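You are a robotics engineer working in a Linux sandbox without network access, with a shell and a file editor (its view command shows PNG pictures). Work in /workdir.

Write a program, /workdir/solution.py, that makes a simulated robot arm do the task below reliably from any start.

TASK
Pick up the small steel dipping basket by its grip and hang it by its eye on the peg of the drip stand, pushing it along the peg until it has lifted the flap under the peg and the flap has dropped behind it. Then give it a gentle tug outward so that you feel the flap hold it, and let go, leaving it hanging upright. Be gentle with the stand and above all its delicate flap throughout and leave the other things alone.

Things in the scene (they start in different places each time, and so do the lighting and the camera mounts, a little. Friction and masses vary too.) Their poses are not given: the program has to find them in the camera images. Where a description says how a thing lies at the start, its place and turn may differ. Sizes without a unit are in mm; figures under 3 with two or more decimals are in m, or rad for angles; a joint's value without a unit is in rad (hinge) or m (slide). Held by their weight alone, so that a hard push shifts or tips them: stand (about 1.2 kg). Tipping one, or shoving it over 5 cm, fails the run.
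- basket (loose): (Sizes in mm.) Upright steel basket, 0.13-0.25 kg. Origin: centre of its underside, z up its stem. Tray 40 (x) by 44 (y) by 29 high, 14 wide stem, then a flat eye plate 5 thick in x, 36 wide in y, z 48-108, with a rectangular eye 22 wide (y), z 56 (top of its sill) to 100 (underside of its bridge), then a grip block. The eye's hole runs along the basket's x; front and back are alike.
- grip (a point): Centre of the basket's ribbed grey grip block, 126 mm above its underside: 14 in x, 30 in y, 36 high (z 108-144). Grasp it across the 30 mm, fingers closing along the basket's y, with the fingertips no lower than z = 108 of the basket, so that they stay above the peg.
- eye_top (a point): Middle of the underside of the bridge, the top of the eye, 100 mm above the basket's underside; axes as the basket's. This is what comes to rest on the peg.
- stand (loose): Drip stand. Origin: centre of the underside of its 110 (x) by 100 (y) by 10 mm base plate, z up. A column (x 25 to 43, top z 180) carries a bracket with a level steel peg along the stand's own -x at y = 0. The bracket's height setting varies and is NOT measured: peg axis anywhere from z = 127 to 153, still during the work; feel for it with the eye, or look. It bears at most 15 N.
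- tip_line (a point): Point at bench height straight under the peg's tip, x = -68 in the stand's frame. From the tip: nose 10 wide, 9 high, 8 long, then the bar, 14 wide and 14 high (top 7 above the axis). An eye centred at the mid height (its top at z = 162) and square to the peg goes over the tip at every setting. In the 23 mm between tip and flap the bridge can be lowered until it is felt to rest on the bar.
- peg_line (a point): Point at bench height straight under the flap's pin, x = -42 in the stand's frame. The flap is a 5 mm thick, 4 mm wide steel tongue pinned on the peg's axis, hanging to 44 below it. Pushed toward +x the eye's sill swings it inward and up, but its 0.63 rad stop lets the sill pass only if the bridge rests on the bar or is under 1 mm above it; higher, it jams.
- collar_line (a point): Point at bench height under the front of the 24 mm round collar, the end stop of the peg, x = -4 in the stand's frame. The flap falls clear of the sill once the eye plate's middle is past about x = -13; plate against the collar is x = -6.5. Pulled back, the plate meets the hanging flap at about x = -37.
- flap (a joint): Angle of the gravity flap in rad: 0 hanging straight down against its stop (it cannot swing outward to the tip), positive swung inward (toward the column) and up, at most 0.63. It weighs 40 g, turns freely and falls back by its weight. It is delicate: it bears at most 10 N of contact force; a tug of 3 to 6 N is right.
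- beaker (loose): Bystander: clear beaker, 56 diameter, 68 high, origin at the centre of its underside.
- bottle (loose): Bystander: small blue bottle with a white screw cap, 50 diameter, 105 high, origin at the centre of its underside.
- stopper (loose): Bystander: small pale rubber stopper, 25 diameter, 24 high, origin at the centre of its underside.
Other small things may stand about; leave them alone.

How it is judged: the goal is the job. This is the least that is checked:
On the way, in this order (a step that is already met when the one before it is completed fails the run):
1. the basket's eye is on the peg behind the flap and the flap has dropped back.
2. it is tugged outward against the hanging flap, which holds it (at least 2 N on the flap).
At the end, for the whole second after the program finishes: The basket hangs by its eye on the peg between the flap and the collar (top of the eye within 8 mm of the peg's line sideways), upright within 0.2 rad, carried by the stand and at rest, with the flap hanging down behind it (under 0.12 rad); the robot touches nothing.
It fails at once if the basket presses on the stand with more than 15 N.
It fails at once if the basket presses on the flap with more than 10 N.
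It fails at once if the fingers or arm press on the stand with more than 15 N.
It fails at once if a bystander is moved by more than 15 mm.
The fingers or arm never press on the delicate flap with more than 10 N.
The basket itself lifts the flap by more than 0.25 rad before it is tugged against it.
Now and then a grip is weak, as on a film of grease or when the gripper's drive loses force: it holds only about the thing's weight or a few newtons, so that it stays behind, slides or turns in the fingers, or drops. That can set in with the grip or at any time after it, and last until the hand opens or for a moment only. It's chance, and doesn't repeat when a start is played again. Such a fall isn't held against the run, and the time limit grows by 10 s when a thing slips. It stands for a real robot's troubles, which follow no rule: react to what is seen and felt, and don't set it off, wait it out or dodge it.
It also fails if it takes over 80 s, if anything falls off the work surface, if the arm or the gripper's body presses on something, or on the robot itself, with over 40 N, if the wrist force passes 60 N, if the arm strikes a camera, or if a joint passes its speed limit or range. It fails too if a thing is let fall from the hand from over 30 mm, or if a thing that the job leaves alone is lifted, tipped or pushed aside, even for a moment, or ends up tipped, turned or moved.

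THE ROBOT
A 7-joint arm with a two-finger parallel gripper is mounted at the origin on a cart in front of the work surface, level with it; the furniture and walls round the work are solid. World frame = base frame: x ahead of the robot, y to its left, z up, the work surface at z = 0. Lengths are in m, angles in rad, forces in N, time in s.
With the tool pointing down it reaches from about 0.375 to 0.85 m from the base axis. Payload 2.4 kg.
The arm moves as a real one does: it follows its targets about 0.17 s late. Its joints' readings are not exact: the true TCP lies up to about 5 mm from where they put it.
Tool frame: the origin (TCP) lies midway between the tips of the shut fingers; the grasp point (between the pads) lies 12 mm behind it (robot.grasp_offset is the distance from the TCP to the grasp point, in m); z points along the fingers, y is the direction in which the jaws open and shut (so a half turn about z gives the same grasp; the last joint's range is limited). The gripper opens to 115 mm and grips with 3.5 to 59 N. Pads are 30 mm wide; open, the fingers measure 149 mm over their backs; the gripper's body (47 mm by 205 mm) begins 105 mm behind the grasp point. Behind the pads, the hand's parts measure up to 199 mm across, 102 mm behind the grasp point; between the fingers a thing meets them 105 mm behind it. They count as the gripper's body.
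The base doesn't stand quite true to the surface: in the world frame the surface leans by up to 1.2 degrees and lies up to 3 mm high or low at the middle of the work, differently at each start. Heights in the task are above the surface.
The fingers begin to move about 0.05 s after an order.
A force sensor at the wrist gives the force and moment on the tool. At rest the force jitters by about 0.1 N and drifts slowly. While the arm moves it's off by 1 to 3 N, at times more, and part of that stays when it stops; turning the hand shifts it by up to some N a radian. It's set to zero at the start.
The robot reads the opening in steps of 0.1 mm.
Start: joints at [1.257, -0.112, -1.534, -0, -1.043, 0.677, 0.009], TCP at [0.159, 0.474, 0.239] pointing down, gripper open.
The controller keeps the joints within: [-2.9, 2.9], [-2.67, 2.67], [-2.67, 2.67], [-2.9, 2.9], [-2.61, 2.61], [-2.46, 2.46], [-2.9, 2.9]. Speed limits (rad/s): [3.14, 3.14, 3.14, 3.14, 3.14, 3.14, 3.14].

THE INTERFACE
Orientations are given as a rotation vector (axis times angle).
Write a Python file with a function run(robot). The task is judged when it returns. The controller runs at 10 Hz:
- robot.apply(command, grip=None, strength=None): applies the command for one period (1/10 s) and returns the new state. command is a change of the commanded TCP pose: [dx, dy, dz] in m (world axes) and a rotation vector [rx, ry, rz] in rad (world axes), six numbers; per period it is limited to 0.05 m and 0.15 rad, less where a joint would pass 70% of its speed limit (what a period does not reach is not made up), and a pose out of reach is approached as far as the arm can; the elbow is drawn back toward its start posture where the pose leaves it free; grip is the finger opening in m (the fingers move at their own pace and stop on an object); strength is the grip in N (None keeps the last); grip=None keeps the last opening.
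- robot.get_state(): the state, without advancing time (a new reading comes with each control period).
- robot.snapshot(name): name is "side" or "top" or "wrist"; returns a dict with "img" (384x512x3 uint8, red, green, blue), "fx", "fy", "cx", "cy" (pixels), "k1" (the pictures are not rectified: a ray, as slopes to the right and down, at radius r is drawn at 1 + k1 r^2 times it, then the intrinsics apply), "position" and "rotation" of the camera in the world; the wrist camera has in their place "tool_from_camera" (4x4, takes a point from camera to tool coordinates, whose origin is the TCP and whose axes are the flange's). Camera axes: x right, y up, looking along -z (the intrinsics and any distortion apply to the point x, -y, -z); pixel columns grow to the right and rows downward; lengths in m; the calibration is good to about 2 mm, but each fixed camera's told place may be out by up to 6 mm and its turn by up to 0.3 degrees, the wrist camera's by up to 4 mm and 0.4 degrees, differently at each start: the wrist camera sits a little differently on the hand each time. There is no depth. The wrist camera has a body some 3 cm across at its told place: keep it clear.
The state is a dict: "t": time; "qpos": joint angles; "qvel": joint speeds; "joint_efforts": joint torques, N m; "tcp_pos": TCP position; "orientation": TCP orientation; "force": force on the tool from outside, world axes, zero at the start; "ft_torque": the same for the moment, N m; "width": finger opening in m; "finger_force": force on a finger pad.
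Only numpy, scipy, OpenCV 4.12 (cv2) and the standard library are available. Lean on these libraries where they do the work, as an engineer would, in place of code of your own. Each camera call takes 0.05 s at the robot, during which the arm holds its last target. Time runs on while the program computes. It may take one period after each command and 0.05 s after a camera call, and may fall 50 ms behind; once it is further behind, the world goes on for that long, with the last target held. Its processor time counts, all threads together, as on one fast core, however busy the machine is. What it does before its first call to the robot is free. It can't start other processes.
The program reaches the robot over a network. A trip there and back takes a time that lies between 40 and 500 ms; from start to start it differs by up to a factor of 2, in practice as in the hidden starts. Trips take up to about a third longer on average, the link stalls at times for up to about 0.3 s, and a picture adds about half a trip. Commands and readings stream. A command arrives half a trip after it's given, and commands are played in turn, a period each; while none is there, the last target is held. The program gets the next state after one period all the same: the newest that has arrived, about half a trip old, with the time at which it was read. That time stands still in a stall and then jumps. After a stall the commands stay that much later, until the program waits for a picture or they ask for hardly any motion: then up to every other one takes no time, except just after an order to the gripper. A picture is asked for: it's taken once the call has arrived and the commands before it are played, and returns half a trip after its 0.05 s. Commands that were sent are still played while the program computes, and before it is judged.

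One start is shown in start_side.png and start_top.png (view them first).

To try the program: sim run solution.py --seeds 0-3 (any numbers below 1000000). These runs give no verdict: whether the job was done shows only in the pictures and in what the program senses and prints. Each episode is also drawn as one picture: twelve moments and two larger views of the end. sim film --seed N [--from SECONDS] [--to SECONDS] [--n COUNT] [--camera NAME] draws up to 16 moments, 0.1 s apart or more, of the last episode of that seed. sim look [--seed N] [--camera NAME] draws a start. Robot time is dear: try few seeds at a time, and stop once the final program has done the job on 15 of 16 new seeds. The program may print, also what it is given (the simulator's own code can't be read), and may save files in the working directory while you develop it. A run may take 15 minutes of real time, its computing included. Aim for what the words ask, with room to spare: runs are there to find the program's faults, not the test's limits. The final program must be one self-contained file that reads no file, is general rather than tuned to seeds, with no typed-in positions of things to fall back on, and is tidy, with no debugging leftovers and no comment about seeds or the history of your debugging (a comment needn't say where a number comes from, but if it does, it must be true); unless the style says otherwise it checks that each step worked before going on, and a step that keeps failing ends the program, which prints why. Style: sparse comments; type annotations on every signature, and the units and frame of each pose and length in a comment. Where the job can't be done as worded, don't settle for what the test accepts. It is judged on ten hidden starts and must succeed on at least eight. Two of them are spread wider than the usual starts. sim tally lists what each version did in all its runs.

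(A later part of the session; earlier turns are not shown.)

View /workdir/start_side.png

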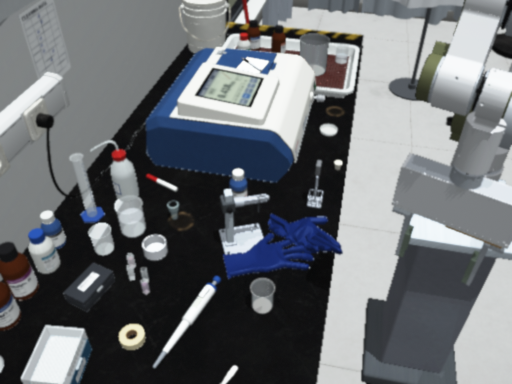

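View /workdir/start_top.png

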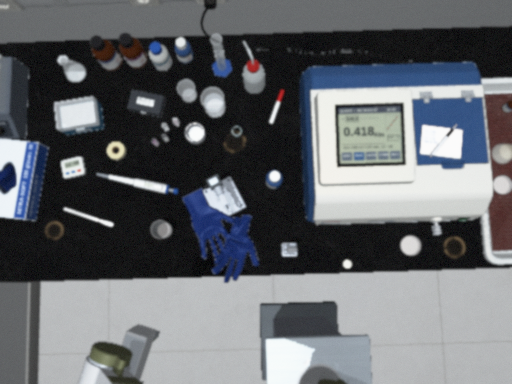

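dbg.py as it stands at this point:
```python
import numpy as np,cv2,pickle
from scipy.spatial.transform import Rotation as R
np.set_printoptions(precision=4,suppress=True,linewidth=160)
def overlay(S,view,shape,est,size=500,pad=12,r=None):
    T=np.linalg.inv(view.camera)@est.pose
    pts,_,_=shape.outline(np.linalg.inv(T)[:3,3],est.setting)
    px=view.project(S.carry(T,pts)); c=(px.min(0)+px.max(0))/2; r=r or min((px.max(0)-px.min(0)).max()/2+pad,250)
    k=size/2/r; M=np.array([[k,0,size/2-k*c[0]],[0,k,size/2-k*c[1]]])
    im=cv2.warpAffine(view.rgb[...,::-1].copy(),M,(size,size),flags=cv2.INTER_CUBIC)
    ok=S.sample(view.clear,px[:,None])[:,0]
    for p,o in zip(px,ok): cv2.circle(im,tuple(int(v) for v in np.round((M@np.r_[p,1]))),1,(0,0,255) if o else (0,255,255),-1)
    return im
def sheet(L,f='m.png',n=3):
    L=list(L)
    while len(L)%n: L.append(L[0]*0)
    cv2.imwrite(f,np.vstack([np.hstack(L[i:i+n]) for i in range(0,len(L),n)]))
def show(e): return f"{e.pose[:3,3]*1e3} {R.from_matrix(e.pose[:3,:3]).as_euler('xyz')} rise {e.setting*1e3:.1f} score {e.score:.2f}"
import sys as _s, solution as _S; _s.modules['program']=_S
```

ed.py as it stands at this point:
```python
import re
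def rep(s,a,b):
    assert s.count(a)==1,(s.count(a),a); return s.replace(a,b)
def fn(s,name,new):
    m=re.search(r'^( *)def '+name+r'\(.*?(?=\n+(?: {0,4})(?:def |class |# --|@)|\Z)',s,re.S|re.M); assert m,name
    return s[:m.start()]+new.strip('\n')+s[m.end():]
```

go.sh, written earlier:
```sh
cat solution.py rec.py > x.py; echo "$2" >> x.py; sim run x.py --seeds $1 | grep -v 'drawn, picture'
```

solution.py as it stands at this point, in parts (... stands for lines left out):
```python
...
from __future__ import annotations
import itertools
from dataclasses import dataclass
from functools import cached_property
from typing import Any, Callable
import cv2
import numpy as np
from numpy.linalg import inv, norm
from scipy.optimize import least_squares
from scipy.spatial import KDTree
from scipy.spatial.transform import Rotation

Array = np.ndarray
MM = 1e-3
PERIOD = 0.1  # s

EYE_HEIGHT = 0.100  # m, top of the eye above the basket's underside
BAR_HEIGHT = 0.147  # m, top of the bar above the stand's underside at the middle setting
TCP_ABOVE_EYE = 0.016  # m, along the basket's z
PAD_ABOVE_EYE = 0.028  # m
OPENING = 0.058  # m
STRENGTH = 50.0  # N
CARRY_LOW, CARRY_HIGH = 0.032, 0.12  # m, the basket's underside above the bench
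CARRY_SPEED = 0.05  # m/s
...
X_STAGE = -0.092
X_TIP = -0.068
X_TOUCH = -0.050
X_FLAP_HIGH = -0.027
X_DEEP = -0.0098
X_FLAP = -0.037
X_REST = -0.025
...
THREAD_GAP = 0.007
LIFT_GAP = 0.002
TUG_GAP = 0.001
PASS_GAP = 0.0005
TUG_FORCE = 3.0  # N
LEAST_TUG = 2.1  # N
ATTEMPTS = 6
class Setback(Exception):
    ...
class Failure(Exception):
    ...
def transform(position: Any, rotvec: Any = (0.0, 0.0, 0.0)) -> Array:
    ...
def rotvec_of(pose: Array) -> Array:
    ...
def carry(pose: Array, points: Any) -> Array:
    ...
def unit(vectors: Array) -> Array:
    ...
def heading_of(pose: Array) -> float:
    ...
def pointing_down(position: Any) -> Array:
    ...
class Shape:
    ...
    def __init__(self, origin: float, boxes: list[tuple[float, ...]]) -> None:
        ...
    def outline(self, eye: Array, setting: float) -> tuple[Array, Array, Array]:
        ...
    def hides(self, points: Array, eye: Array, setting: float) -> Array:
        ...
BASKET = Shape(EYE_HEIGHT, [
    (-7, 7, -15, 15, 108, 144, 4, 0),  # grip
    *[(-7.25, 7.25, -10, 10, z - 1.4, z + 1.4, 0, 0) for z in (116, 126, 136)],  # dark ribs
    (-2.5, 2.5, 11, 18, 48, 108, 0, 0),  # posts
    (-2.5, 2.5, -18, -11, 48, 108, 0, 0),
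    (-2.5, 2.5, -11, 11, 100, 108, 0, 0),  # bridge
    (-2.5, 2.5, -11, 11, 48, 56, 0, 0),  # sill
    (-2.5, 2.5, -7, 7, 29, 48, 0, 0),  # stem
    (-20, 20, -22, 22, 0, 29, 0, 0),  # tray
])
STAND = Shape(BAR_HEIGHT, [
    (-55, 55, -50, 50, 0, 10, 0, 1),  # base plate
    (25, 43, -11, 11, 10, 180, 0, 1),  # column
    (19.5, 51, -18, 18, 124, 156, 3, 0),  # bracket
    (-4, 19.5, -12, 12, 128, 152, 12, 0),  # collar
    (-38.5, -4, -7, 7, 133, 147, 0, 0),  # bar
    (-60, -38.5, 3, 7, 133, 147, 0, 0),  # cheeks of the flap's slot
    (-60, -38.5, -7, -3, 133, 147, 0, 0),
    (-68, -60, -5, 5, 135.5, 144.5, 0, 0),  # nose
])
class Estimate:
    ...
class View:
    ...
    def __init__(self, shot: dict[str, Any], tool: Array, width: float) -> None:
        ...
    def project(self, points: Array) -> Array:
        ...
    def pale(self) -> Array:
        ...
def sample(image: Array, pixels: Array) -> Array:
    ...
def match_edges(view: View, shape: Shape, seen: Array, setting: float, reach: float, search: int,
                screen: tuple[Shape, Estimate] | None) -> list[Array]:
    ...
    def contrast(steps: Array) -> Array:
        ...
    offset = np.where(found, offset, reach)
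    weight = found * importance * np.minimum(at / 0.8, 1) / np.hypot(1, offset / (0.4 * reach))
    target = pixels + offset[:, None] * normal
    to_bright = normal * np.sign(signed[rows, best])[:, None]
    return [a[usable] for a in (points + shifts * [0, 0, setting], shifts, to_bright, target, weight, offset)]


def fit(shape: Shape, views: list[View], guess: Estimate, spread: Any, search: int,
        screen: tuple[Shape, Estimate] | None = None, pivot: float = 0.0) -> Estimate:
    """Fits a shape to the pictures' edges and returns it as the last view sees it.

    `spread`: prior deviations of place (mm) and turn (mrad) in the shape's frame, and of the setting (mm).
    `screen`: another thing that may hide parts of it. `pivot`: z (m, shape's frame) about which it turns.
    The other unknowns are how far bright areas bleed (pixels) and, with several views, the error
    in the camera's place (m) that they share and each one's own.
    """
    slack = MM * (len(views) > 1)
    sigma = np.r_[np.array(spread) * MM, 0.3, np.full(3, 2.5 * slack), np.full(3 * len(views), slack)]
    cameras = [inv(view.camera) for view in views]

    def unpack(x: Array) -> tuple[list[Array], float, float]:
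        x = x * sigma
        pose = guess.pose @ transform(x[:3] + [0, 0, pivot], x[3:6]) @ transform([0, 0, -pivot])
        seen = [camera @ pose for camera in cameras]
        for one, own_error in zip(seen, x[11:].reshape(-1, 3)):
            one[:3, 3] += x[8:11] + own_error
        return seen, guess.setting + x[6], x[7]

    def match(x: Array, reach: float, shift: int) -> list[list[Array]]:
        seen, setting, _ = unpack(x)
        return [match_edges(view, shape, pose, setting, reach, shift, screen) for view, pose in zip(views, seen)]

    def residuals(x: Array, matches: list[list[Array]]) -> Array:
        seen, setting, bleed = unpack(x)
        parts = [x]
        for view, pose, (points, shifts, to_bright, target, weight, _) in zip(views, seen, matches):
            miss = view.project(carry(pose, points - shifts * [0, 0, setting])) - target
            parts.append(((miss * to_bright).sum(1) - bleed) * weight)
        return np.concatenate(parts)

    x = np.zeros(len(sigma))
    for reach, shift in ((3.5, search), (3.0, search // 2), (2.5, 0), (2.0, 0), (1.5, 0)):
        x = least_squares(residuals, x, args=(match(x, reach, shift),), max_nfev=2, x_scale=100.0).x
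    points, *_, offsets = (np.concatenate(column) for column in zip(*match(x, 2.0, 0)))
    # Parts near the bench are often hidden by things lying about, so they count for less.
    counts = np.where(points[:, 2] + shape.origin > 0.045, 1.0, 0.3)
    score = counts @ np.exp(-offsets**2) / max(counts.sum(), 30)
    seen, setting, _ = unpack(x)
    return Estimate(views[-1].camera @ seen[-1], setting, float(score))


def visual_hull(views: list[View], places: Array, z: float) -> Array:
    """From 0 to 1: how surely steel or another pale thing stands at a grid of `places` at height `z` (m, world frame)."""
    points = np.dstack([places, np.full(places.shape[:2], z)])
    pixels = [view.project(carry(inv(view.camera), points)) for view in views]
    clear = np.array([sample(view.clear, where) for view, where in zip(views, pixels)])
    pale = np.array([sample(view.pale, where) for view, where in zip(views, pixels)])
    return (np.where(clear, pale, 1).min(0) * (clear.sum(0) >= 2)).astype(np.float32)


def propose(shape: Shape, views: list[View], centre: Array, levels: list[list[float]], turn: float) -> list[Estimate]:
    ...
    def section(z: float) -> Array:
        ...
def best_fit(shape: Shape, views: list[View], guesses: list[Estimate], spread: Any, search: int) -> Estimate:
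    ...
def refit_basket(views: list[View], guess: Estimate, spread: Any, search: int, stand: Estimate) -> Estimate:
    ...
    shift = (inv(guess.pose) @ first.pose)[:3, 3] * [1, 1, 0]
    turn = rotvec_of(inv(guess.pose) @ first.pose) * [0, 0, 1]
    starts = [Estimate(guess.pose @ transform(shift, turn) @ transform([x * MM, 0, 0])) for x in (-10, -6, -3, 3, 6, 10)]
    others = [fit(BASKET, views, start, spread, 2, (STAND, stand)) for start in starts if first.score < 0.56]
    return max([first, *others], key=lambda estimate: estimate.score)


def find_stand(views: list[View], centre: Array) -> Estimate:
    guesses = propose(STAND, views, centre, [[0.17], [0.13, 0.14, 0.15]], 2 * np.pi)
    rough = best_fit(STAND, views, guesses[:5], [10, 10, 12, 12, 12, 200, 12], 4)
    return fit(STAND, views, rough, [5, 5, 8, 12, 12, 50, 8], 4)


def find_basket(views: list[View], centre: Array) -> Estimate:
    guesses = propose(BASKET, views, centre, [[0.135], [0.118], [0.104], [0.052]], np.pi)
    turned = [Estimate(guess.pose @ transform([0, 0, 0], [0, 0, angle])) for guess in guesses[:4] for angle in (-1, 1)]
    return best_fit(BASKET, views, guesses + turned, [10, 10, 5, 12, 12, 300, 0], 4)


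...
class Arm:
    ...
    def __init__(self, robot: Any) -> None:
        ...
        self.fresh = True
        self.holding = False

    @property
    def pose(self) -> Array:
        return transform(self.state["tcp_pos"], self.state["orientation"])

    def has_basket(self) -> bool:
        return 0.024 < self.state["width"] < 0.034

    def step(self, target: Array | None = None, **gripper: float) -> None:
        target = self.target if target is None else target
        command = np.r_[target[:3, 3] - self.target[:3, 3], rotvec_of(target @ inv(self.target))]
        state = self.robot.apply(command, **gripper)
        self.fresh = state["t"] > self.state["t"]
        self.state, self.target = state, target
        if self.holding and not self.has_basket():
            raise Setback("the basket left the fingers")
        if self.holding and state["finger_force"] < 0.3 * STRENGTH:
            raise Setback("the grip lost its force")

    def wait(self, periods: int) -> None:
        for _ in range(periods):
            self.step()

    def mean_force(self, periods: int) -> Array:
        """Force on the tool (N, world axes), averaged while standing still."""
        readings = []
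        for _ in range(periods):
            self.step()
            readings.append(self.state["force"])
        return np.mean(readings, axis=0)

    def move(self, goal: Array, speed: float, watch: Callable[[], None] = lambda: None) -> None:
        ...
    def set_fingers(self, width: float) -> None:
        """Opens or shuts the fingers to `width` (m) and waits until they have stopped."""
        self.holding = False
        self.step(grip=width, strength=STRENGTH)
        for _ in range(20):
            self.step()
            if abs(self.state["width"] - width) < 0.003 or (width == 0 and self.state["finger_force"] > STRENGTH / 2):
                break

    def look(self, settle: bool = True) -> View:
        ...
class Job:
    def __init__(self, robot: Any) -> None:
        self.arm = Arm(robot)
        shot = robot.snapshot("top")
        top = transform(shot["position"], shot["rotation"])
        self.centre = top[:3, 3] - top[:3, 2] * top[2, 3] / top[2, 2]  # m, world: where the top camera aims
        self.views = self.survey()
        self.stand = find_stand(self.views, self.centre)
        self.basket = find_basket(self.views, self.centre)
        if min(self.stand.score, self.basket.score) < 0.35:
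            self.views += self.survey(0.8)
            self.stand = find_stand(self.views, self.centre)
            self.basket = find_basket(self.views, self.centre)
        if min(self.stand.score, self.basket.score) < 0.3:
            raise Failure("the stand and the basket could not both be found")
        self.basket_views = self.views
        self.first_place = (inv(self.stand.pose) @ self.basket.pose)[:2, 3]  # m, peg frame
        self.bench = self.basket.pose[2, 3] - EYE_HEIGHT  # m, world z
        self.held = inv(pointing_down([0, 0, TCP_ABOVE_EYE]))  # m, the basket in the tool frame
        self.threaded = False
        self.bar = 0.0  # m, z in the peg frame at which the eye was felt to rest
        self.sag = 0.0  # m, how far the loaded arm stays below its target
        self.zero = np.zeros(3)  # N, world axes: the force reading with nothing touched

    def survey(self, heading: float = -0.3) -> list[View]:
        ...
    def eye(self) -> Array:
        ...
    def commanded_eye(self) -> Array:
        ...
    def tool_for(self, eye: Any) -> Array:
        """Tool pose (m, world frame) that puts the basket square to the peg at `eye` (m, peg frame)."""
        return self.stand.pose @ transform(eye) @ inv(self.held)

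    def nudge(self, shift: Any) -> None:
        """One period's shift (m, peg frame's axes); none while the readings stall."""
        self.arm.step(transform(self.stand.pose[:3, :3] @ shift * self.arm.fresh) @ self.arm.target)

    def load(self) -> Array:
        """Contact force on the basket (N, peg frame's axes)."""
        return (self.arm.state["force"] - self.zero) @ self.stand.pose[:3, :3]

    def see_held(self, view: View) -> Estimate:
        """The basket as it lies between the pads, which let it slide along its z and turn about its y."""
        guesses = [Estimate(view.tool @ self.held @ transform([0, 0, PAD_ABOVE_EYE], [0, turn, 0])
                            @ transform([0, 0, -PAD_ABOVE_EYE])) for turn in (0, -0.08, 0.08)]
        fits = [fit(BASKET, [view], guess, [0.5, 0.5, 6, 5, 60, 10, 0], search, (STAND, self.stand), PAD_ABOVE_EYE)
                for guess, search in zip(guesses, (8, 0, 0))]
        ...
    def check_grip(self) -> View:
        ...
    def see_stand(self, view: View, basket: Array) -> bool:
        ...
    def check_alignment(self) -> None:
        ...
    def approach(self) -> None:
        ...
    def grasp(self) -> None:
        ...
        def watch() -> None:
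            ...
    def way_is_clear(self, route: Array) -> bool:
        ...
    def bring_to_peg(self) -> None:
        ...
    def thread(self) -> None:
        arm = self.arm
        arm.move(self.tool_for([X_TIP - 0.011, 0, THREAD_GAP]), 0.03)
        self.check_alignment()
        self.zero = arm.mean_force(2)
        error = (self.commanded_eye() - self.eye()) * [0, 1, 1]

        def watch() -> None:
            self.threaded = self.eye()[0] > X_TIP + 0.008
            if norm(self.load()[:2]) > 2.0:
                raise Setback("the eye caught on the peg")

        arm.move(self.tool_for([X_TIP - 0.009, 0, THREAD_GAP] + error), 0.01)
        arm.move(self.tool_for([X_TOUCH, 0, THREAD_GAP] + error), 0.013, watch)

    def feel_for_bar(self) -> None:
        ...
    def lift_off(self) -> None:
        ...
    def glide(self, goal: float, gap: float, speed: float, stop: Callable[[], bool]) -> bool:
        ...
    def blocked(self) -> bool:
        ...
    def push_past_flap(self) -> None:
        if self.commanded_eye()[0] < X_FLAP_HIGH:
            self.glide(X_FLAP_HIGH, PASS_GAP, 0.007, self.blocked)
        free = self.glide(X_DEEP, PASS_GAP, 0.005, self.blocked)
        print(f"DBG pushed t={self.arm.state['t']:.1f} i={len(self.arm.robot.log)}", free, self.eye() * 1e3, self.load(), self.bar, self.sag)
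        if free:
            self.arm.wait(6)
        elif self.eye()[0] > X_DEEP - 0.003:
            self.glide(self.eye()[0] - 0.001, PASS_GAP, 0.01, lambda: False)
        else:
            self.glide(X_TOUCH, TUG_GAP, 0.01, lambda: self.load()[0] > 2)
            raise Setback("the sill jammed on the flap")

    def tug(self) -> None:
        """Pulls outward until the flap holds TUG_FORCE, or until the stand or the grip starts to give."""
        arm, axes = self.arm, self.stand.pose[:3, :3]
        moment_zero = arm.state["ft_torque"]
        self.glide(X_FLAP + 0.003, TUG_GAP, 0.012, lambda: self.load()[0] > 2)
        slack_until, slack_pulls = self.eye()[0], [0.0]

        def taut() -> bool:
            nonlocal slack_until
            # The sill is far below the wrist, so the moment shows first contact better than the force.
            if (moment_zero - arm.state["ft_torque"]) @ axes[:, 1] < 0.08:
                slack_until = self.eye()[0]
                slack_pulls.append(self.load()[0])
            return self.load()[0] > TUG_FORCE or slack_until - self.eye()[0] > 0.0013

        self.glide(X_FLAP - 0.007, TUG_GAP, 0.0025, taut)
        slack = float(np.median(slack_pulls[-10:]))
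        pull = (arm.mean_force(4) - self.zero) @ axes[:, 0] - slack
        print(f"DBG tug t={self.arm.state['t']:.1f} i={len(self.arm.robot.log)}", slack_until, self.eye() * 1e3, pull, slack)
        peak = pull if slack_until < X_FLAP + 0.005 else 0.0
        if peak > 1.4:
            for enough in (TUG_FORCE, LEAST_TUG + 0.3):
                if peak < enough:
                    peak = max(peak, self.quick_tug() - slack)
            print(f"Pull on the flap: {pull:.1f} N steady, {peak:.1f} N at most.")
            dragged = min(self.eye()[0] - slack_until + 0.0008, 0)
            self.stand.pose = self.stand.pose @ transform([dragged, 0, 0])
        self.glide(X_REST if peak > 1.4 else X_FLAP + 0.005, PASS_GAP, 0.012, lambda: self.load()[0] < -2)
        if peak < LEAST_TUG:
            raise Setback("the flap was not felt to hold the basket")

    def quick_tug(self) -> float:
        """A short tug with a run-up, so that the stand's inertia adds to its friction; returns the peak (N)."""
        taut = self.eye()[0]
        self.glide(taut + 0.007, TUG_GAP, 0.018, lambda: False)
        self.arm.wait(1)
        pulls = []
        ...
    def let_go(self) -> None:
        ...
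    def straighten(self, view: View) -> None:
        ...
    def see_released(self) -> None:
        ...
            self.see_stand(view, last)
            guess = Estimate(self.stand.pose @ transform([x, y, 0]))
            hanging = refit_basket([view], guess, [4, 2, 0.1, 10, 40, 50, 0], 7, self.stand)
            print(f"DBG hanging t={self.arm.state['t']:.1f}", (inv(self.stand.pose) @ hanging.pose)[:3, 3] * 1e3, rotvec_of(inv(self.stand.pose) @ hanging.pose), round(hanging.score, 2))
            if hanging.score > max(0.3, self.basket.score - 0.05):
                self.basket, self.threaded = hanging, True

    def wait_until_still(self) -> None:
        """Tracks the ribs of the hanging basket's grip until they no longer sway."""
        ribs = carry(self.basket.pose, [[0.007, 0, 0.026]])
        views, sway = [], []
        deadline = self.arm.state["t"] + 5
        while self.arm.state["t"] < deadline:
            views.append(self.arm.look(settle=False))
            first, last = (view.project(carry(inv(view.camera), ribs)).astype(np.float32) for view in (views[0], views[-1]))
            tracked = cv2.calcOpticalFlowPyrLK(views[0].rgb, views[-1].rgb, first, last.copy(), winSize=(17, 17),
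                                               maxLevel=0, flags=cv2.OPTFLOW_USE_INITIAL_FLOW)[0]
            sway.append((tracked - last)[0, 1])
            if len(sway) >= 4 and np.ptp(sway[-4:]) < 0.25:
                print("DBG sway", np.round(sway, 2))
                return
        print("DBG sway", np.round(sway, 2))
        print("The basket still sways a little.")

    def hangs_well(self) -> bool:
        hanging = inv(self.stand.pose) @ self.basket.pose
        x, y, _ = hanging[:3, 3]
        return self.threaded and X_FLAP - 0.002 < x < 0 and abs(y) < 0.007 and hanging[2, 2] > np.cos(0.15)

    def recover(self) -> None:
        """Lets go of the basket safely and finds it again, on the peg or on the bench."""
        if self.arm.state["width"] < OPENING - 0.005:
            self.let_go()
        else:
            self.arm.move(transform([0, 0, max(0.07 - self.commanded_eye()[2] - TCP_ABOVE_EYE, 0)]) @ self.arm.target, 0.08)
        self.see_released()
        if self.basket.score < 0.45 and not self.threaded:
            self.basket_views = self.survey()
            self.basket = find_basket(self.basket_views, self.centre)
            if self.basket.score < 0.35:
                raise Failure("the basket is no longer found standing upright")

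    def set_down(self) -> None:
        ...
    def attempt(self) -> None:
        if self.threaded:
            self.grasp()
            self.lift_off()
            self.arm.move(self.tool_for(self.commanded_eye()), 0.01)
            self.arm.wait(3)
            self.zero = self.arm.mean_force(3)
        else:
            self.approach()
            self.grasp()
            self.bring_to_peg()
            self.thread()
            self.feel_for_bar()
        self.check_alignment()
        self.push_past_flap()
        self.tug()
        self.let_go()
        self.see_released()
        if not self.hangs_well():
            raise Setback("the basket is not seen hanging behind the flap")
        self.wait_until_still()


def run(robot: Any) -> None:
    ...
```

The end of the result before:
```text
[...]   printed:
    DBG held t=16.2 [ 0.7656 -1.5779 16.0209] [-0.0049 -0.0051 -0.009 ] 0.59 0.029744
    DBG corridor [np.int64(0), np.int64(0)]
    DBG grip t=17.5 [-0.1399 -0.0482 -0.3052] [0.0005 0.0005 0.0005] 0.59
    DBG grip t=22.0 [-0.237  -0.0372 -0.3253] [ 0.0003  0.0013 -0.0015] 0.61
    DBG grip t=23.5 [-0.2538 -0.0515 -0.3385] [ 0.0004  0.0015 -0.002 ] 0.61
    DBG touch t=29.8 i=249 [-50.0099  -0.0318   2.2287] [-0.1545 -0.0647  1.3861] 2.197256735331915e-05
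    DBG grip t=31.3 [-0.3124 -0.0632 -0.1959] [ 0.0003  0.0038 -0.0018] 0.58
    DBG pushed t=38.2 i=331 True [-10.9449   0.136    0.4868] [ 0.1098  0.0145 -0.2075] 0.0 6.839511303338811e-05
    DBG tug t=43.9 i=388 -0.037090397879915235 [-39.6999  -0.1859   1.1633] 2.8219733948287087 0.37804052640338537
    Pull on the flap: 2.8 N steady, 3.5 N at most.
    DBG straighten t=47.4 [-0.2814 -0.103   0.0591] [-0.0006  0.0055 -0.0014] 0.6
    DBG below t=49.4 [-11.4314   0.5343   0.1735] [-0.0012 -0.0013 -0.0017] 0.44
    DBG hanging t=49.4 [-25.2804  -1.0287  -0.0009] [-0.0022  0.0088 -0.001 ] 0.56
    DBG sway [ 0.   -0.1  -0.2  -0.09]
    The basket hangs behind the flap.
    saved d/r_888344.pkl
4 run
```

```bash
cd /workdir; python3 - <<'E'
from dbg import *
import solution as S,time,glob
D=pickle.load(open('d/r_888344.pkl','rb')); V=[S.View(*v) for v in D['views']]
for f in D['fits']:
    if f['t']<15: print(f['shape'],f['views'],round(f['t'],1),f['guess'][0][:2,3],round(S.heading_of(f['guess'][0]),2),show(S.Estimate(*f['out'])))
for fn in ('047001','090009','077929','888344'):
    D=pickle.load(open(f'd/r_{fn}.pkl','rb')); ff=np.array([l['finger_force'] for l in D['log']]); print(np.sort(ff[ff>0])[:6])
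sheet([v.rgb[...,::-1] for v in V[:6]])
E
```

View /workdir/m.png

```text
STAND [0, 1, 2] 7.2 [0.5714 0.3038] 0.52 [567.6493 300.4187 136.1491] [0.0001 0.0041 0.5056] rise -9.0 score 0.63
STAND [0, 1, 2] 7.2 [0.5676 0.3004] 0.51 [567.6447 300.4146 136.0774] [0.0001 0.0044 0.5054] rise -9.1 score 0.63
BASKET [0, 1, 2] 7.2 [0.4789 0.0938] 2.27 [478.8837  98.4461 102.7342] [-0.0014  0.0052  2.3054] rise 0.0 score 0.35
BASKET [0, 1, 2] 7.2 [0.7614 0.3613] 2.44 [765.332  360.918   99.2053] [ 0.0017 -0.0087  2.2303] rise 0.0 score 0.26
BASKET [0, 1, 2] 7.2 [0.5289 0.2813] 2.27 [521.4458 280.0894  99.85  ] [ 0.0028 -0.0171  2.2898] rise 0.0 score 0.31
BASKET [0, 1, 2] 7.2 [0.6189 0.4638] 2.97 [620.3592 461.0807 116.7847] [-0.0014  0.0239  2.9327] rise 0.0 score 0.30
BASKET [0, 1, 2] 7.2 [0.5139 0.4688] 1.75 [516.7286 469.8094  98.5286] [-0.0096 -0.0165  1.8397] rise 0.0 score 0.21
BASKET [0, 1, 2] 7.2 [0.6814 0.1338] 0.87 [679.8851 131.9205 101.6456] [-0.0046  0.0053  0.7666] rise 0.0 score 0.17
BASKET [0, 1, 2] 7.2 [0.6064 0.3263] 0.35 [601.5248 328.1632  92.8949] [-0.001  -0.0006  0.3353] rise 0.0 score 0.23
BASKET [0, 1, 2] 7.2 [0.6214 0.4838] 2.97 [616.0651 491.8637 103.0188] [0.0006 0.0089 2.9178] rise 0.0 score 0.36
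BASKET [0, 1, 2] 7.2 [0.3689 0.1038] 0.0 [366.2065 107.0091  99.7562] [ 0.0002  0.0064 -0.0087] rise 0.0 score 0.14
BASKET [0, 1, 2] 7.2 [0.5464 0.2913] 2.09 [546.3952 290.5938  94.6484] [ 0.0093 -0.0121  2.0517] rise 0.0 score 0.32
BASKET [0, 1, 2] 7.2 [0.4789 0.0938] 1.27 [477.4578  91.6486  94.2007] [ 0.004  -0.0026  1.4271] rise 0.0 score 0.43
BASKET [0, 1, 2] 7.2 [0.4789 0.0938] -3.01 [473.9083  93.1607  88.001 ] [-0.0005 -0.0169 -2.995 ] rise 0.0 score 0.29
BASKET [0, 1, 2] 7.2 [0.7614 0.3613] 1.44 [759.3514 359.9962  96.2346] [0.0025 0.0081 1.7881] rise 0.0 score 0.20
BASKET [0, 1, 2] 7.2 [0.7614 0.3613] -2.84 [762.7752 364.4919 101.8905] [ 0.0037 -0.0003  2.9855] rise 0.0 score 0.16
BASKET [0, 1, 2] 7.2 [0.5289 0.2813] 1.27 [521.582  279.0663  91.8932] [ 0.0138 -0.0026  1.2315] rise 0.0 score 0.17
BASKET [0, 1, 2] 7.2 [0.5289 0.2813] -3.01 [529.5752 270.9732  97.882 ] [ 0.0003  0.002  -3.0492] rise 0.0 score 0.22
BASKET [0, 1, 2] 7.2 [0.6189 0.4638] 1.97 [621.106  469.7491  98.6578] [ 0.0048 -0.0025  2.0998] rise 0.0 score 0.15
BASKET [0, 1, 2] 7.2 [0.6189 0.4638] -2.32 [618.9072 472.0563  97.3014] [-0.0037 -0.002  -2.3498] rise 0.0 score 0.16
BASKET [0, 1, 2, 3] 11.9 [0.4775 0.0916] 1.43 [477.2355  96.6433 100.3665] [ 0.0061 -0.0005  1.613 ] rise 0.0 score 0.51
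BASKET [0, 1, 2, 3] 11.9 [0.4776 0.0867] 1.61 [477.6002  87.0801  89.1052] [-0.007  -0.0175  1.7226] rise 0.0 score 0.48
BASKET [0, 1, 2, 3] 11.9 [0.4775 0.0907] 1.61 [477.396   95.0516 100.3651] [-0.0012 -0.0058  1.7223] rise 0.0 score 0.55
BASKET [0, 1, 2, 3] 11.9 [0.4773 0.0937] 1.61 [477.193   97.6879 100.0436] [-0.0006 -0.0072  1.7343] rise 0.0 score 0.60
BASKET [0, 1, 2, 3] 11.9 [0.4771 0.0997] 1.61 [476.865   99.3368  97.4692] [0.0001 0.0071 1.7311] rise 0.0 score 0.54
BASKET [0, 1, 2, 3] 11.9 [0.477  0.1027] 1.61 [477.0214 100.5314  93.3285] [0.0069 0.0205 1.682 ] rise 0.0 score 0.34
BASKET [0, 1, 2, 3] 11.9 [0.4768 0.1067] 1.61 [477.2831 102.6737  90.6612] [0.0081 0.0066 1.7291] rise 0.0 score 0.35
BASKET [0, 1, 2, 4] 13.9 [0.4772 0.0977] 1.73 [476.6271  99.8505 102.28  ] [ 0.0023 -0.006   1.7401] rise 0.0 score 0.60
[ 0.2335 49.691  49.6923 49.6923 49.6926 49.6926]
[49.7003 49.7006 49.7006 49.7014 49.7072 49.709 ]
[49.9976 49.9978 49.9979 49.9979 49.998  49.998 ]
[ 0.1214 49.757  49.7603 49.7604 49.7604 49.7604]
```

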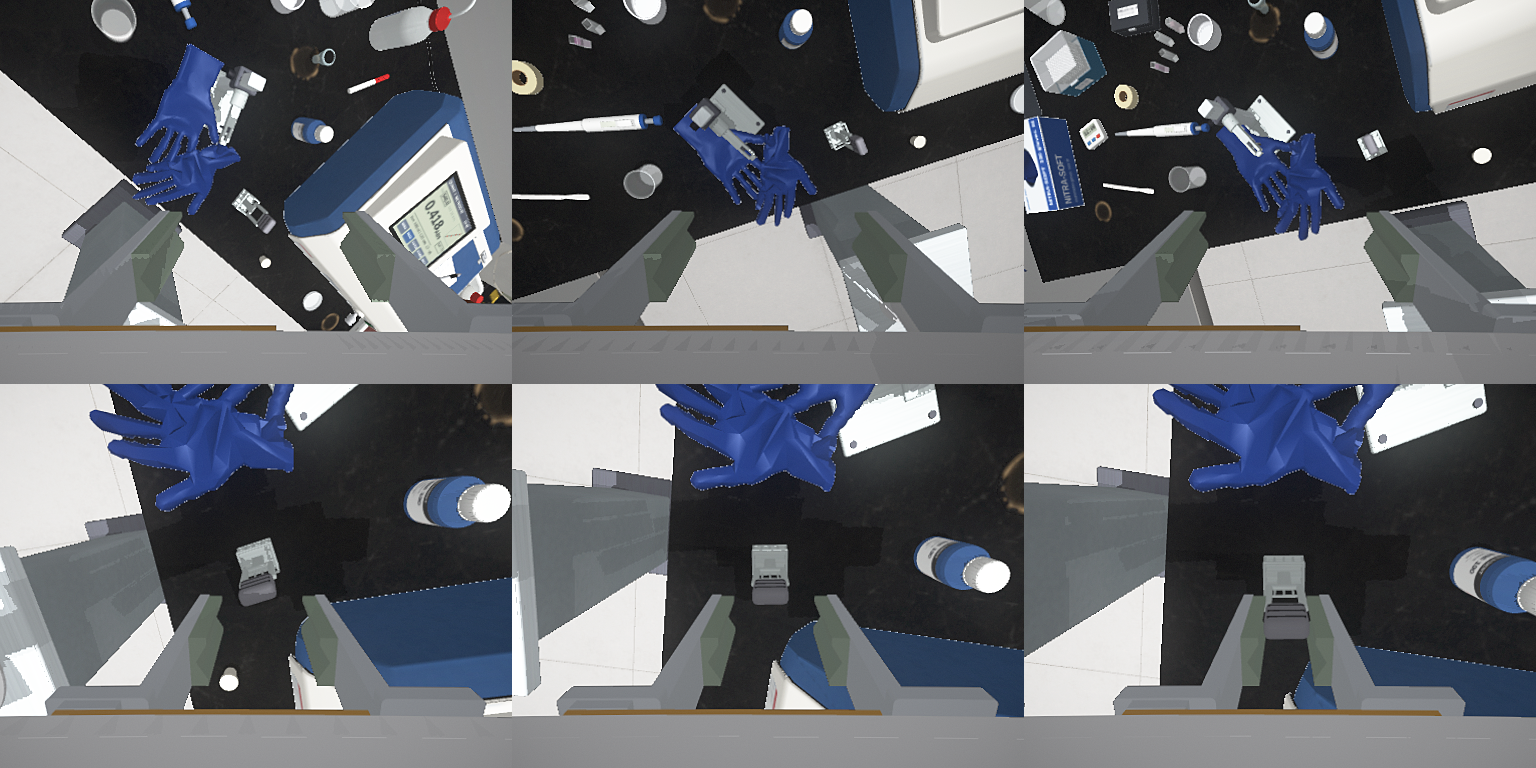

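```bash
cd /workdir; python3 - <<'E'
from ed import *
s=open('solution.py').read()
s=rep(s,'''def fit(shape''','''def agreement(shape: Shape, matches: list[list[Array]]) -> float:
    """Share of the visible edge points that lie on an edge of the pictures."""
    points, *_, offsets = (np.concatenate(column) for column in zip(*matches))
    # Parts near the bench are often hidden by things lying about, so they count for less.
    counts = np.where(points[:, 2] + shape.origin > 0.045, 1.0, 0.3)
    return float(counts @ np.exp(-offsets**2) / max(counts.sum(), 30))


def fit(shape''')
i=s.index("    points, *_, offsets = (np.concatenate(column) for column in zip(*match(x"); j=s.index("def visual_hull")
s=s[:i]+'''    seen, setting, _ = unpack(x)
    return Estimate(views[-1].camera @ seen[-1], setting, agreement(shape, match(x, 2.0, 0)))


'''+s[j:]
s=fn(s,'best_fit','''
def identify(shape: Shape, views: list[View], guesses: list[Estimate], turns: Array, spread: Any) -> Estimate:
    """The best-fitting of the guesses, each tried at the most promising of some extra `turns` (rad) about z."""
    def promise(pose: Array) -> float:
        return agreement(shape, [match_edges(view, shape, inv(view.camera) @ pose, 0, 2.0, 4, None) for view in views])

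    fits = []
    for guess in guesses:
        poses = sorted((guess.pose @ transform([0, 0, 0], [0, 0, turn]) for turn in turns), key=promise)
        fits += [fit(shape, views, Estimate(pose), spread, 4) for pose in poses[-2:]]
        best = max(fits, key=lambda estimate: estimate.score)
        if best.score > 0.48:
            break
    return fit(shape, views, best, spread, 4)
''')
s=fn(s,'find_stand','''
def find_stand(views: list[View], centre: Array) -> Estimate:
    guesses = propose(STAND, views, centre, [[0.17], [0.13, 0.14, 0.15]], 2 * np.pi)
    return identify(STAND, views, guesses[:5], np.linspace(-0.3, 0.3, 5), [10, 10, 12, 12, 12, 150, 12])
''')
s=fn(s,'find_basket','''
def find_basket(views: list[View], centre: Array, stand: Estimate) -> Estimate:
    guesses = propose(BASKET, views, centre, [[0.135], [0.118], [0.104], [0.052]], np.pi)
    guesses = [guess for guess in guesses if np.abs((inv(stand.pose) @ guess.pose)[:2, 3]).max() > 0.065]
    return identify(BASKET, views, guesses[:6], np.arange(12) * np.pi / 12, [10, 10, 5, 12, 12, 200, 0])
''')
s=s.replace("find_basket(self.views, self.centre)","find_basket(self.views, self.centre, self.stand)").replace("find_basket(self.basket_views, self.centre)","find_basket(self.basket_views, self.centre, self.stand)")
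s=rep(s,"< 0.3 * STRENGTH","< 0.88 * STRENGTH")
s=rep(s,'''> STRENGTH / 2)''','''> 0.9 * STRENGTH)''')
s=rep(s,"        for _ in range(20):\n            self.step()\n            if abs(self.state","        for _ in range(15):\n            self.step()\n            if abs(self.state")
# wrench
s=fn(s,'mean_force','''
    def mean_wrench(self, periods: int) -> Array:
        """The wrench averaged while standing still."""
        readings = []
        for _ in range(periods):
            self.step()
            readings.append(self.wrench)
        return np.mean(readings, axis=0)
''')
s=rep(s,'''    def has_basket''','''    @property
    def wrench(self) -> Array:
        """Force (N) and moment (N m) on the tool, in world axes."""
        return np.array([self.state["force"], self.state["ft_torque"]])

    def has_basket''')
s=s.replace("mean_force(","mean_wrench(")
s=rep(s,"self.zero = np.zeros(3)  # N, world axes: the force reading with nothing touched","self.zero = np.zeros((2, 3))  # the wrench with nothing touched")
s=fn(s,'load','''
    def load(self) -> Array:
        """Contact force on the basket (N), then its moment at the wrist (N m), in the peg frame's axes."""
        return ((self.arm.wrench - self.zero) @ self.stand.pose[:3, :3]).ravel()
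''')
s=rep(s,"        self.threaded = False\n        self.bar","        self.threaded = False\n        self.behind_flap = False\n        self.bar")
s=fn(s,'tug','''
    def tug(self) -> None:
        """Pulls outward until the flap holds TUG_FORCE, or until the stand or the grip starts to give."""
        self.glide(X_FLAP + 0.003, TUG_GAP, 0.012, lambda: self.load()[0] > 2)
        slack_until, slack_pulls = self.eye()[0], [0.0]

        def taut() -> bool:
            nonlocal slack_until
            # The sill is far below the wrist, so the moment shows first contact better than the force.
            if self.load()[4] > -0.08:
                slack_until = self.eye()[0]
                slack_pulls.append(self.load()[0])
            return self.load()[0] > TUG_FORCE or slack_until - self.eye()[0] > 0.0013

        met = not self.glide(X_FLAP - 0.007, TUG_GAP, 0.0025, taut)
        self.behind_flap = met and slack_until < X_FLAP + 0.005
        slack = float(np.median(slack_pulls[-10:]))
        steady = peak = (self.arm.mean_wrench(4) - self.zero)[0] @ self.stand.pose[:3, 0] - slack
        print(f"DBG tug t={self.arm.state['t']:.1f} i={len(self.arm.robot.log)}", slack_until, self.eye() * 1e3, steady, slack)
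        firm = self.behind_flap and steady > 1.4
        if firm:
            for enough in (TUG_FORCE, LEAST_TUG + 0.3):
                if peak < enough:
                    peak = max(peak, self.quick_tug() - slack)
            print(f"Pull on the flap: {steady:.1f} N steady, {peak:.1f} N at most.")
            dragged = min(self.eye()[0] - slack_until + 0.0008, 0)
            self.stand.pose = self.stand.pose @ transform([dragged, 0, 0])
        self.arm.holding = False
        self.glide(X_REST if firm else X_FLAP + 0.005, PASS_GAP, 0.012, lambda: self.load()[0] < -2)
        if not firm or peak < LEAST_TUG:
            raise Setback("the flap was not felt to hold the basket")
''')
s=rep(s,"        self.push_past_flap()\n","        if not self.behind_flap:\n            self.push_past_flap()\n")
s=rep(s,'''            raise Setback("the sill jammed on the flap")
''','''            raise Setback("the sill jammed on the flap")
        self.behind_flap = True
''')
s=rep(s,"            self.approach()\n","            self.behind_flap = False\n            self.approach()\n")
s=fn(s,'wait_until_still','''
    def wait_until_still(self) -> None:
        """Tracks the grip's ribs against a corner of the column's top until the basket no longer sways."""
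        view = self.arm.look(settle=False)
        marks = [carry(self.basket.pose, [0.007, 0, 0.026]),
                 carry(self.stand.pose, [0.043, 0.011, 0.18 - BAR_HEIGHT - self.stand.setting])]  # m, world frame
        pixels = view.project(carry(inv(view.camera), marks)).astype(np.float32)
        sway = [0.0]  # pixels
        deadline = min(self.arm.state["t"] + 5, TIME_LIMIT - 2)
        while self.arm.state["t"] < deadline:
            later = self.arm.look(settle=False)
            flow = cv2.calcOpticalFlowPyrLK(view.rgb, later.rgb, pixels, None, winSize=(17, 17), maxLevel=0)[0] - pixels
            sway.append(flow[0, 1] - flow[1, 1])
            if len(sway) >= 4 and np.ptp(sway[-4:]) < 0.25:
                print("DBG sway", np.round(sway, 2))
                return
        print("DBG sway", np.round(sway, 2))
        print("The basket was not seen to come fully to rest.")
''')
s=rep(s,"PERIOD = 0.1  # s\n","PERIOD = 0.1  # s\nTIME_LIMIT = 80.0  # s\n")
open('solution.py','w').write(s)
E
cat > t5.py <<'E'
from dbg import *; import solution as S,sys,glob,time
cv2.setNumThreads(1)
for f in sorted(glob.glob('d/r_*.pkl')):
    D=pickle.load(open(f,'rb')); V=[S.View(*v) for v in D['views'][:3]]; t=time.time()
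    st=S.find_stand(V,np.array([.58,.175,0])); b=S.find_basket(V,np.array([.58,.175,0]),st)
    print(f,show(st),'|',show(b),round(time.time()-t,2))
E
python3 t5.py; bash go.sh 3 "_arm_fault('tug','weak',0)" | grep -v 'DBG stand';  bash go.sh 14 "_arm_fault('thread','drop',3)"; bash go.sh 15 "_arm_fault('feel_for_bar','drop',8)" 
```

```text
d/r_029854.pkl [569.817  241.9101 132.8567] [ 0.0081 -0.0093  0.5134] rise -9.7 score 0.66 | [444.5965  80.2553  94.9246] [ 0.0062 -0.0033  0.7073] rise 0.0 score 0.57 0.86
d/r_033177.pkl [576.8329 312.2073 148.323 ] [ 0.0057 -0.0097  0.407 ] rise 4.3 score 0.65 | [447.0453 127.1504  97.7721] [ 0.0022 -0.0132  0.5105] rise 0.0 score 0.59 0.95
d/r_047001.pkl [655.2489 275.4906 147.2563] [0.0079 0.0088 0.4414] rise 2.3 score 0.62 | [507.9465 187.6974 102.0513] [ 0.0024 -0.0003  2.1412] rise 0.0 score 0.50 0.83
d/r_077929.pkl [665.2645 263.783  145.4531] [-0.0171 -0.0064  0.457 ] rise -2.8 score 0.62 | [466.883  208.0512  98.5804] [-0.0162 -0.0233  0.0652] rise 0.0 score 0.58 0.84
d/r_090009.pkl [501.7061 321.3882 129.8943] [-0.0115 -0.0046  0.3733] rise -9.0 score 0.65 | [399.1824 145.3525  93.5578] [0.0135 0.0175 3.0261] rise 0.0 score 0.56 0.84
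d/r_119979.pkl [640.8847 276.2942 135.5605] [-0.0125 -0.0143  0.6822] rise -9.4 score 0.64 | [433.0747 168.6298  93.3022] [-0.011  -0.0204  0.6139] rise 0.0 score 0.51 0.82
d/r_131811.pkl [511.8484 251.1067 162.2894] [0.0086 0.0094 0.5646] rise 12.3 score 0.67 | [441.9445 124.5842 103.4504] [0.0017 0.0087 0.0646] rise 0.0 score 0.61 0.84
d/r_2174238.pkl [638.6263 277.3618 135.9849] [-0.0088 -0.0187  0.6839] rise -8.4 score 0.60 | [431.9512 169.3943  95.655 ] [-0.0097 -0.0154  0.6086] rise 0.0 score 0.49 0.82
d/r_2174244.pkl [510.6202 252.2553 161.8083] [0.0133 0.0097 0.5682] rise 13.5 score 0.66 | [440.6967 125.6594 104.9366] [0.0052 0.0084 0.072 ] rise 0.0 score 0.61 0.85
d/r_2174246.pkl [569.0938 243.5023 133.7789] [ 0.0122 -0.0089  0.5147] rise -9.3 score 0.69 | [444.6791  81.9638  99.3744] [ 0.0079 -0.0096  0.7056] rise 0.0 score 0.56 0.87
d/r_888344.pkl [567.6866 300.5164 135.8576] [-0.      0.0044  0.5053] rise -9.1 score 0.63 | [474.3955  93.7025  98.5119] [ 0.0004 -0.0006 -1.4014] rise 0.0 score 0.60 0.87
d/r_seed1old.pkl [547.8053 366.1047 156.0654] [0.005  0.0138 0.7219] rise 11.4 score 0.62 | [503.2725 173.7434 102.677 ] [ 0.0103 -0.0043  1.9338] rise 0.0 score 0.57 0.84
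seed 3: ran (66.14 s, 1.75 s of it while the program computed)
  peaks (forces smoothed over 0.04 s; joint_speed as a share of its limit): {'wrist_N': 4.1, 'joint_speed': 0.49}
  printed:
    DBG held t=13.4 [ 0.1892 -0.0384 15.8734] [-0.0048 -0.0021  0.0008] 0.65 0.029744
    DBG corridor [np.int64(0), np.int64(0)]
    DBG grip t=14.9 [-0.0368 -0.104  -0.0909] [-0.0009  0.0005  0.0002] 0.66
    DBG grip t=19.1 [-0.0412 -0.0283 -0.0998] [-0.0001  0.0002  0.0001] 0.66
    DBG grip t=20.5 [-0.0047 -0.0363 -0.0593] [ 0.     -0.0001 -0.    ] 0.62
    DBG touch t=28.0 i=242 [-50.0422   0.067    0.301 ] [-0.3617 -0.0912  1.1995  0.0275  0.0483  0.0001] 0.00021868391584535865
    DBG grip t=29.7 [-0.0909 -0.0145 -0.0322] [-0.      0.0005  0.0007] 0.56
    DBG pushed t=36.5 i=324 True [-11.2811  -0.0506   0.4935] [-0.3485  0.0847  0.3146  0.0038  0.0013  0.0006] 0.0 0.0002762626957849101
    DBG tug t=43.1 i=390 -0.040337674604231516 [-42.738    0.0347   2.9072] 0.5690705432083216 0.13482978643011284
    Setback at 44.0 s: the flap was not felt to hold the basket.
    DBG straighten t=44.8 [ 0.6948 -0.0881 -2.3518] [-0.0002 -0.0221  0.0011] 0.55
    DBG below t=47.8 [-15.6029   2.6644   0.0859] [-0.0029 -0.0023  0.0921] 0.41
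    DBG hanging t=47.8 [-32.1404   0.1264   0.001 ] [0.0009 0.0104 0.0033] 0.49
    DBG held t=50.4 [-1.2772 -0.1442 16.1033] [-0.0036 -0.006   0.002 ] 0.55 0.029744
    DBG grip t=53.0 [0.1343 0.0047 0.0469] [ 0.0003 -0.0036  0.0003] 0.54
    DBG tug t=57.3 i=518 -0.04009639231319807 [-42.9687  -0.0052   0.9858] 2.2903669029230405 -0.0193816840920774
    Pull on the flap: 2.3 N steady, 2.7 N at most.
    DBG straighten t=60.9 [ 0.1306 -0.0137  0.0098] [ 0.0002 -0.0043 -0.0002] 0.5
    DBG below t=63.0 [-15.4676  -3.1707   0.0857] [ 0.0017 -0.0033  0.0131] 0.31
    DBG hanging t=63.0 [-22.056   -0.3011  -0.0013] [ 0.0048 -0.0146  0.0044] 0.49
    DBG sway [ 0.   -0.03 -0.05 -0.04]
    The basket hangs behind the flap.
    saved d/r_119979.pkl
1 run
seed 14: ran (61.38 s, 1.29 s of it while the program computed)
  peaks (forces smoothed over 0.04 s; joint_speed as a share of its limit): {'wrist_N': 4.3, 'joint_speed': 0.49}
  printed:
    DBG held t=14.0 [-0.5707 -0.6951 17.0323] [-0.0131 -0.0043 -0.0131] 0.64 0.029744
    DBG corridor [np.int64(0), np.int64(0)]
    DBG grip t=15.3 [-0.2049 -0.0532 -0.4562] [-0.0004 -0.0015 -0.0006] 0.62
    DBG grip t=18.4 [-0.1023 -0.0618 -0.3969] [-0.0005 -0.0016  0.001 ] 0.64
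    DBG stand t=18.4 [ 1.497  -0.5144  0.0001] [-0.     0.     0.007] 0.52
    Setback at 19.2 s: the basket left the fingers.
    DBG below t=22.1 [-10.1406  -1.2848  -0.0715] [-0.0114 -0.011  -0.0042] 0.49
    DBG held t=25.9 [-1.0118 -0.69   15.8532] [-0.0005  0.0045  0.0095] 0.59 0.029744
    DBG corridor [np.int64(0), np.int64(0)]
    DBG grip t=27.2 [-0.0974  0.0354 -0.3704] [ 0.0002 -0.      0.0006] 0.61
    DBG grip t=29.1 [-0.098   0.0214 -0.4132] [ 0.0002 -0.0002  0.0008] 0.63
    DBG stand t=29.1 [ 0.0832 -0.0046  0.0001] [-0.      0.      0.0024] 0.58
    DBG grip t=30.3 [-0.0987 -0.0029 -0.368 ] [0.0003 0.0004 0.0004] 0.61
    DBG stand t=30.3 [ 0.0749 -0.1514  0.    ] [ 0.     0.    -0.003] 0.52
    DBG touch t=39.0 i=346 [-50.0862   0.178   -1.8118] [-0.5871 -0.0499  1.281   0.0379  0.0717 -0.0071] 0.00048271484091091943
    DBG grip t=40.6 [-0.1239  0.0336 -0.18  ] [0.0007 0.0007 0.0029] 0.62
    DBG stand t=40.6 [-0.2681 -0.053   0.0001] [0.     0.     0.0002] 0.55
    DBG pushed t=47.5 i=428 True [-10.9354   0.0416   0.4913] [ 0.3018 -0.2073  0.329  -0.0045 -0.0021 -0.0026] 0.0 0.0005146610744715621
    DBG tug t=53.2 i=485 -0.037784682748302635 [-40.4123  -0.0079   1.1328] 2.3043325238960333 0.14716033096224354
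    Pull on the flap: 2.3 N steady, 2.7 N at most.
    DBG stand t=56.6 [-0.3083  0.1031  0.0001] [ 0.      0.     -0.0006] 0.59
    DBG straighten t=56.6 [-0.1906  0.1708 -0.3007] [0.0019 0.0011 0.0032] 0.58
    DBG below t=58.6 [-15.5724   2.3402  -0.0086] [-0.0028  0.004   0.0376] 0.39
    DBG stand t=58.6 [-0.1297 -0.3207  0.0001] [ 0.      0.     -0.0011] 0.65
    DBG hanging t=58.6 [-24.8289  -0.2119  -0.0007] [0.0009 0.0103 0.0011] 0.6
    DBG sway [ 0.    0.   -0.11 -0.18]
    The basket hangs behind the flap.
    saved d/r_988864.pkl
1 run
seed 15: ran (58.25 s, 1.15 s of it while the program computed)
  peaks (forces smoothed over 0.04 s; joint_speed as a share of its limit): {'wrist_N': 4.05, 'joint_speed': 0.49}
  printed:
    DBG held t=13.1 [-0.4295  2.4429 16.054 ] [ 0.0088 -0.0001 -0.0024] 0.65 0.029744
    DBG corridor [np.int64(2), np.int64(0)]
    DBG grip t=14.4 [-0.1596  0.0314 -0.3518] [-0.0009 -0.0002 -0.0008] 0.64
    DBG grip t=19.1 [-0.1942  0.012  -0.5264] [-0.001   0.0006 -0.001 ] 0.62
    DBG stand t=19.1 [-0.383   1.1378  0.0002] [-0.      0.      0.0002] 0.6
    DBG grip t=20.3 [-0.1839  0.0074 -0.5231] [-0.001   0.0012 -0.0008] 0.6
    DBG stand t=20.3 [-0.1934 -0.024   0.0001] [-0.      0.      0.0004] 0.6
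    DBG touch t=24.0 i=213 [-49.9423   0.1314   7.2106] [-0.1957 -0.0277  2.2416 -0.0005  0.0244  0.0015] 8.839244765780976e-05
    DBG grip t=25.1 [ 0.1443  0.393  -3.5585] [ 0.0029 -0.0107  0.0002] 0.51
    Setback at 25.1 s: the basket shifted in the fingers.
    DBG stand t=25.7 [-0.5649 -0.1279  0.0001] [-0.      0.     -0.0021] 0.63
    DBG straighten t=25.7 [ 0.1122  0.4108 -2.9243] [ 0.0029 -0.0113 -0.0004] 0.49
    DBG below t=27.6 [-17.5912  -1.2396   0.0393] [ 0.0043 -0.0044  0.0547] 0.43
    DBG stand t=27.6 [-0.121  -0.2061  0.    ] [-0.      0.      0.0033] 0.68
    DBG hanging t=27.6 [-50.4239   1.2499  -0.0017] [-0.0024  0.0069  0.0002] 0.61
    Setback at 29.7 s: the grip lost its force.
    DBG stand t=30.2 [0.3986 0.2086 0.0001] [-0.     -0.     -0.0011] 0.64
    DBG straighten t=30.2 [-0.6733  0.7676  2.4189] [ 0.0045  0.0175 -0.0002] 0.61
    DBG below t=32.0 [-15.7488  -2.2425   0.0068] [0.0056 0.0021 0.0088] 0.41
    DBG stand t=32.0 [-0.0973 -0.1371  0.    ] [-0.     -0.      0.0012] 0.66
    DBG hanging t=32.0 [-50.6403   1.6077  -0.0029] [-0.002   0.0067  0.0015] 0.6
    DBG held t=34.3 [-0.2003  3.7507 16.1587] [ 0.0047  0.0011 -0.0046] 0.65 0.029744
    DBG grip t=36.9 [-0.1243  0.0005 -0.5695] [-0.0003 -0.0033  0.0008] 0.66
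    DBG stand t=36.9 [0.0448 0.1505 0.    ] [-0.      0.     -0.0026] 0.63
    DBG pushed t=43.8 i=395 True [-11.0168  -0.0313   0.4754] [-0.1012 -0.1203  0.1398  0.0054 -0.0077  0.0013] 0.0 0.00015384509816057562
    DBG tug t=49.8 i=455 -0.03851980983181084 [-41.3177  -0.1976   1.0721] 2.2158946295802338 0.17392456741463885
    Pull on the flap: 2.2 N steady, 2.6 N at most.
    DBG stand t=53.2 [-0.635   0.0916  0.0001] [-0.      0.      0.0017] 0.53
    DBG straighten t=53.2 [-0.1085  0.1541 -0.4167] [ 0.0017 -0.0019  0.0017] 0.63
    DBG below t=55.1 [-7.8771 23.7156 -0.0213] [0.0012 0.0057 0.2396] 0.2
    DBG stand t=55.1 [-0.2371 -0.2945  0.0001] [-0.      0.      0.0008] 0.66
    DBG hanging t=55.1 [-24.496   -0.2829  -0.0022] [0.0004 0.0085 0.0038] 0.59
    DBG sway [ 0.   -0.03 -0.15 -0.29 -0.22 -0.24]
    The basket hangs behind the flap.
    saved d/r_293333.pkl
1 run
```

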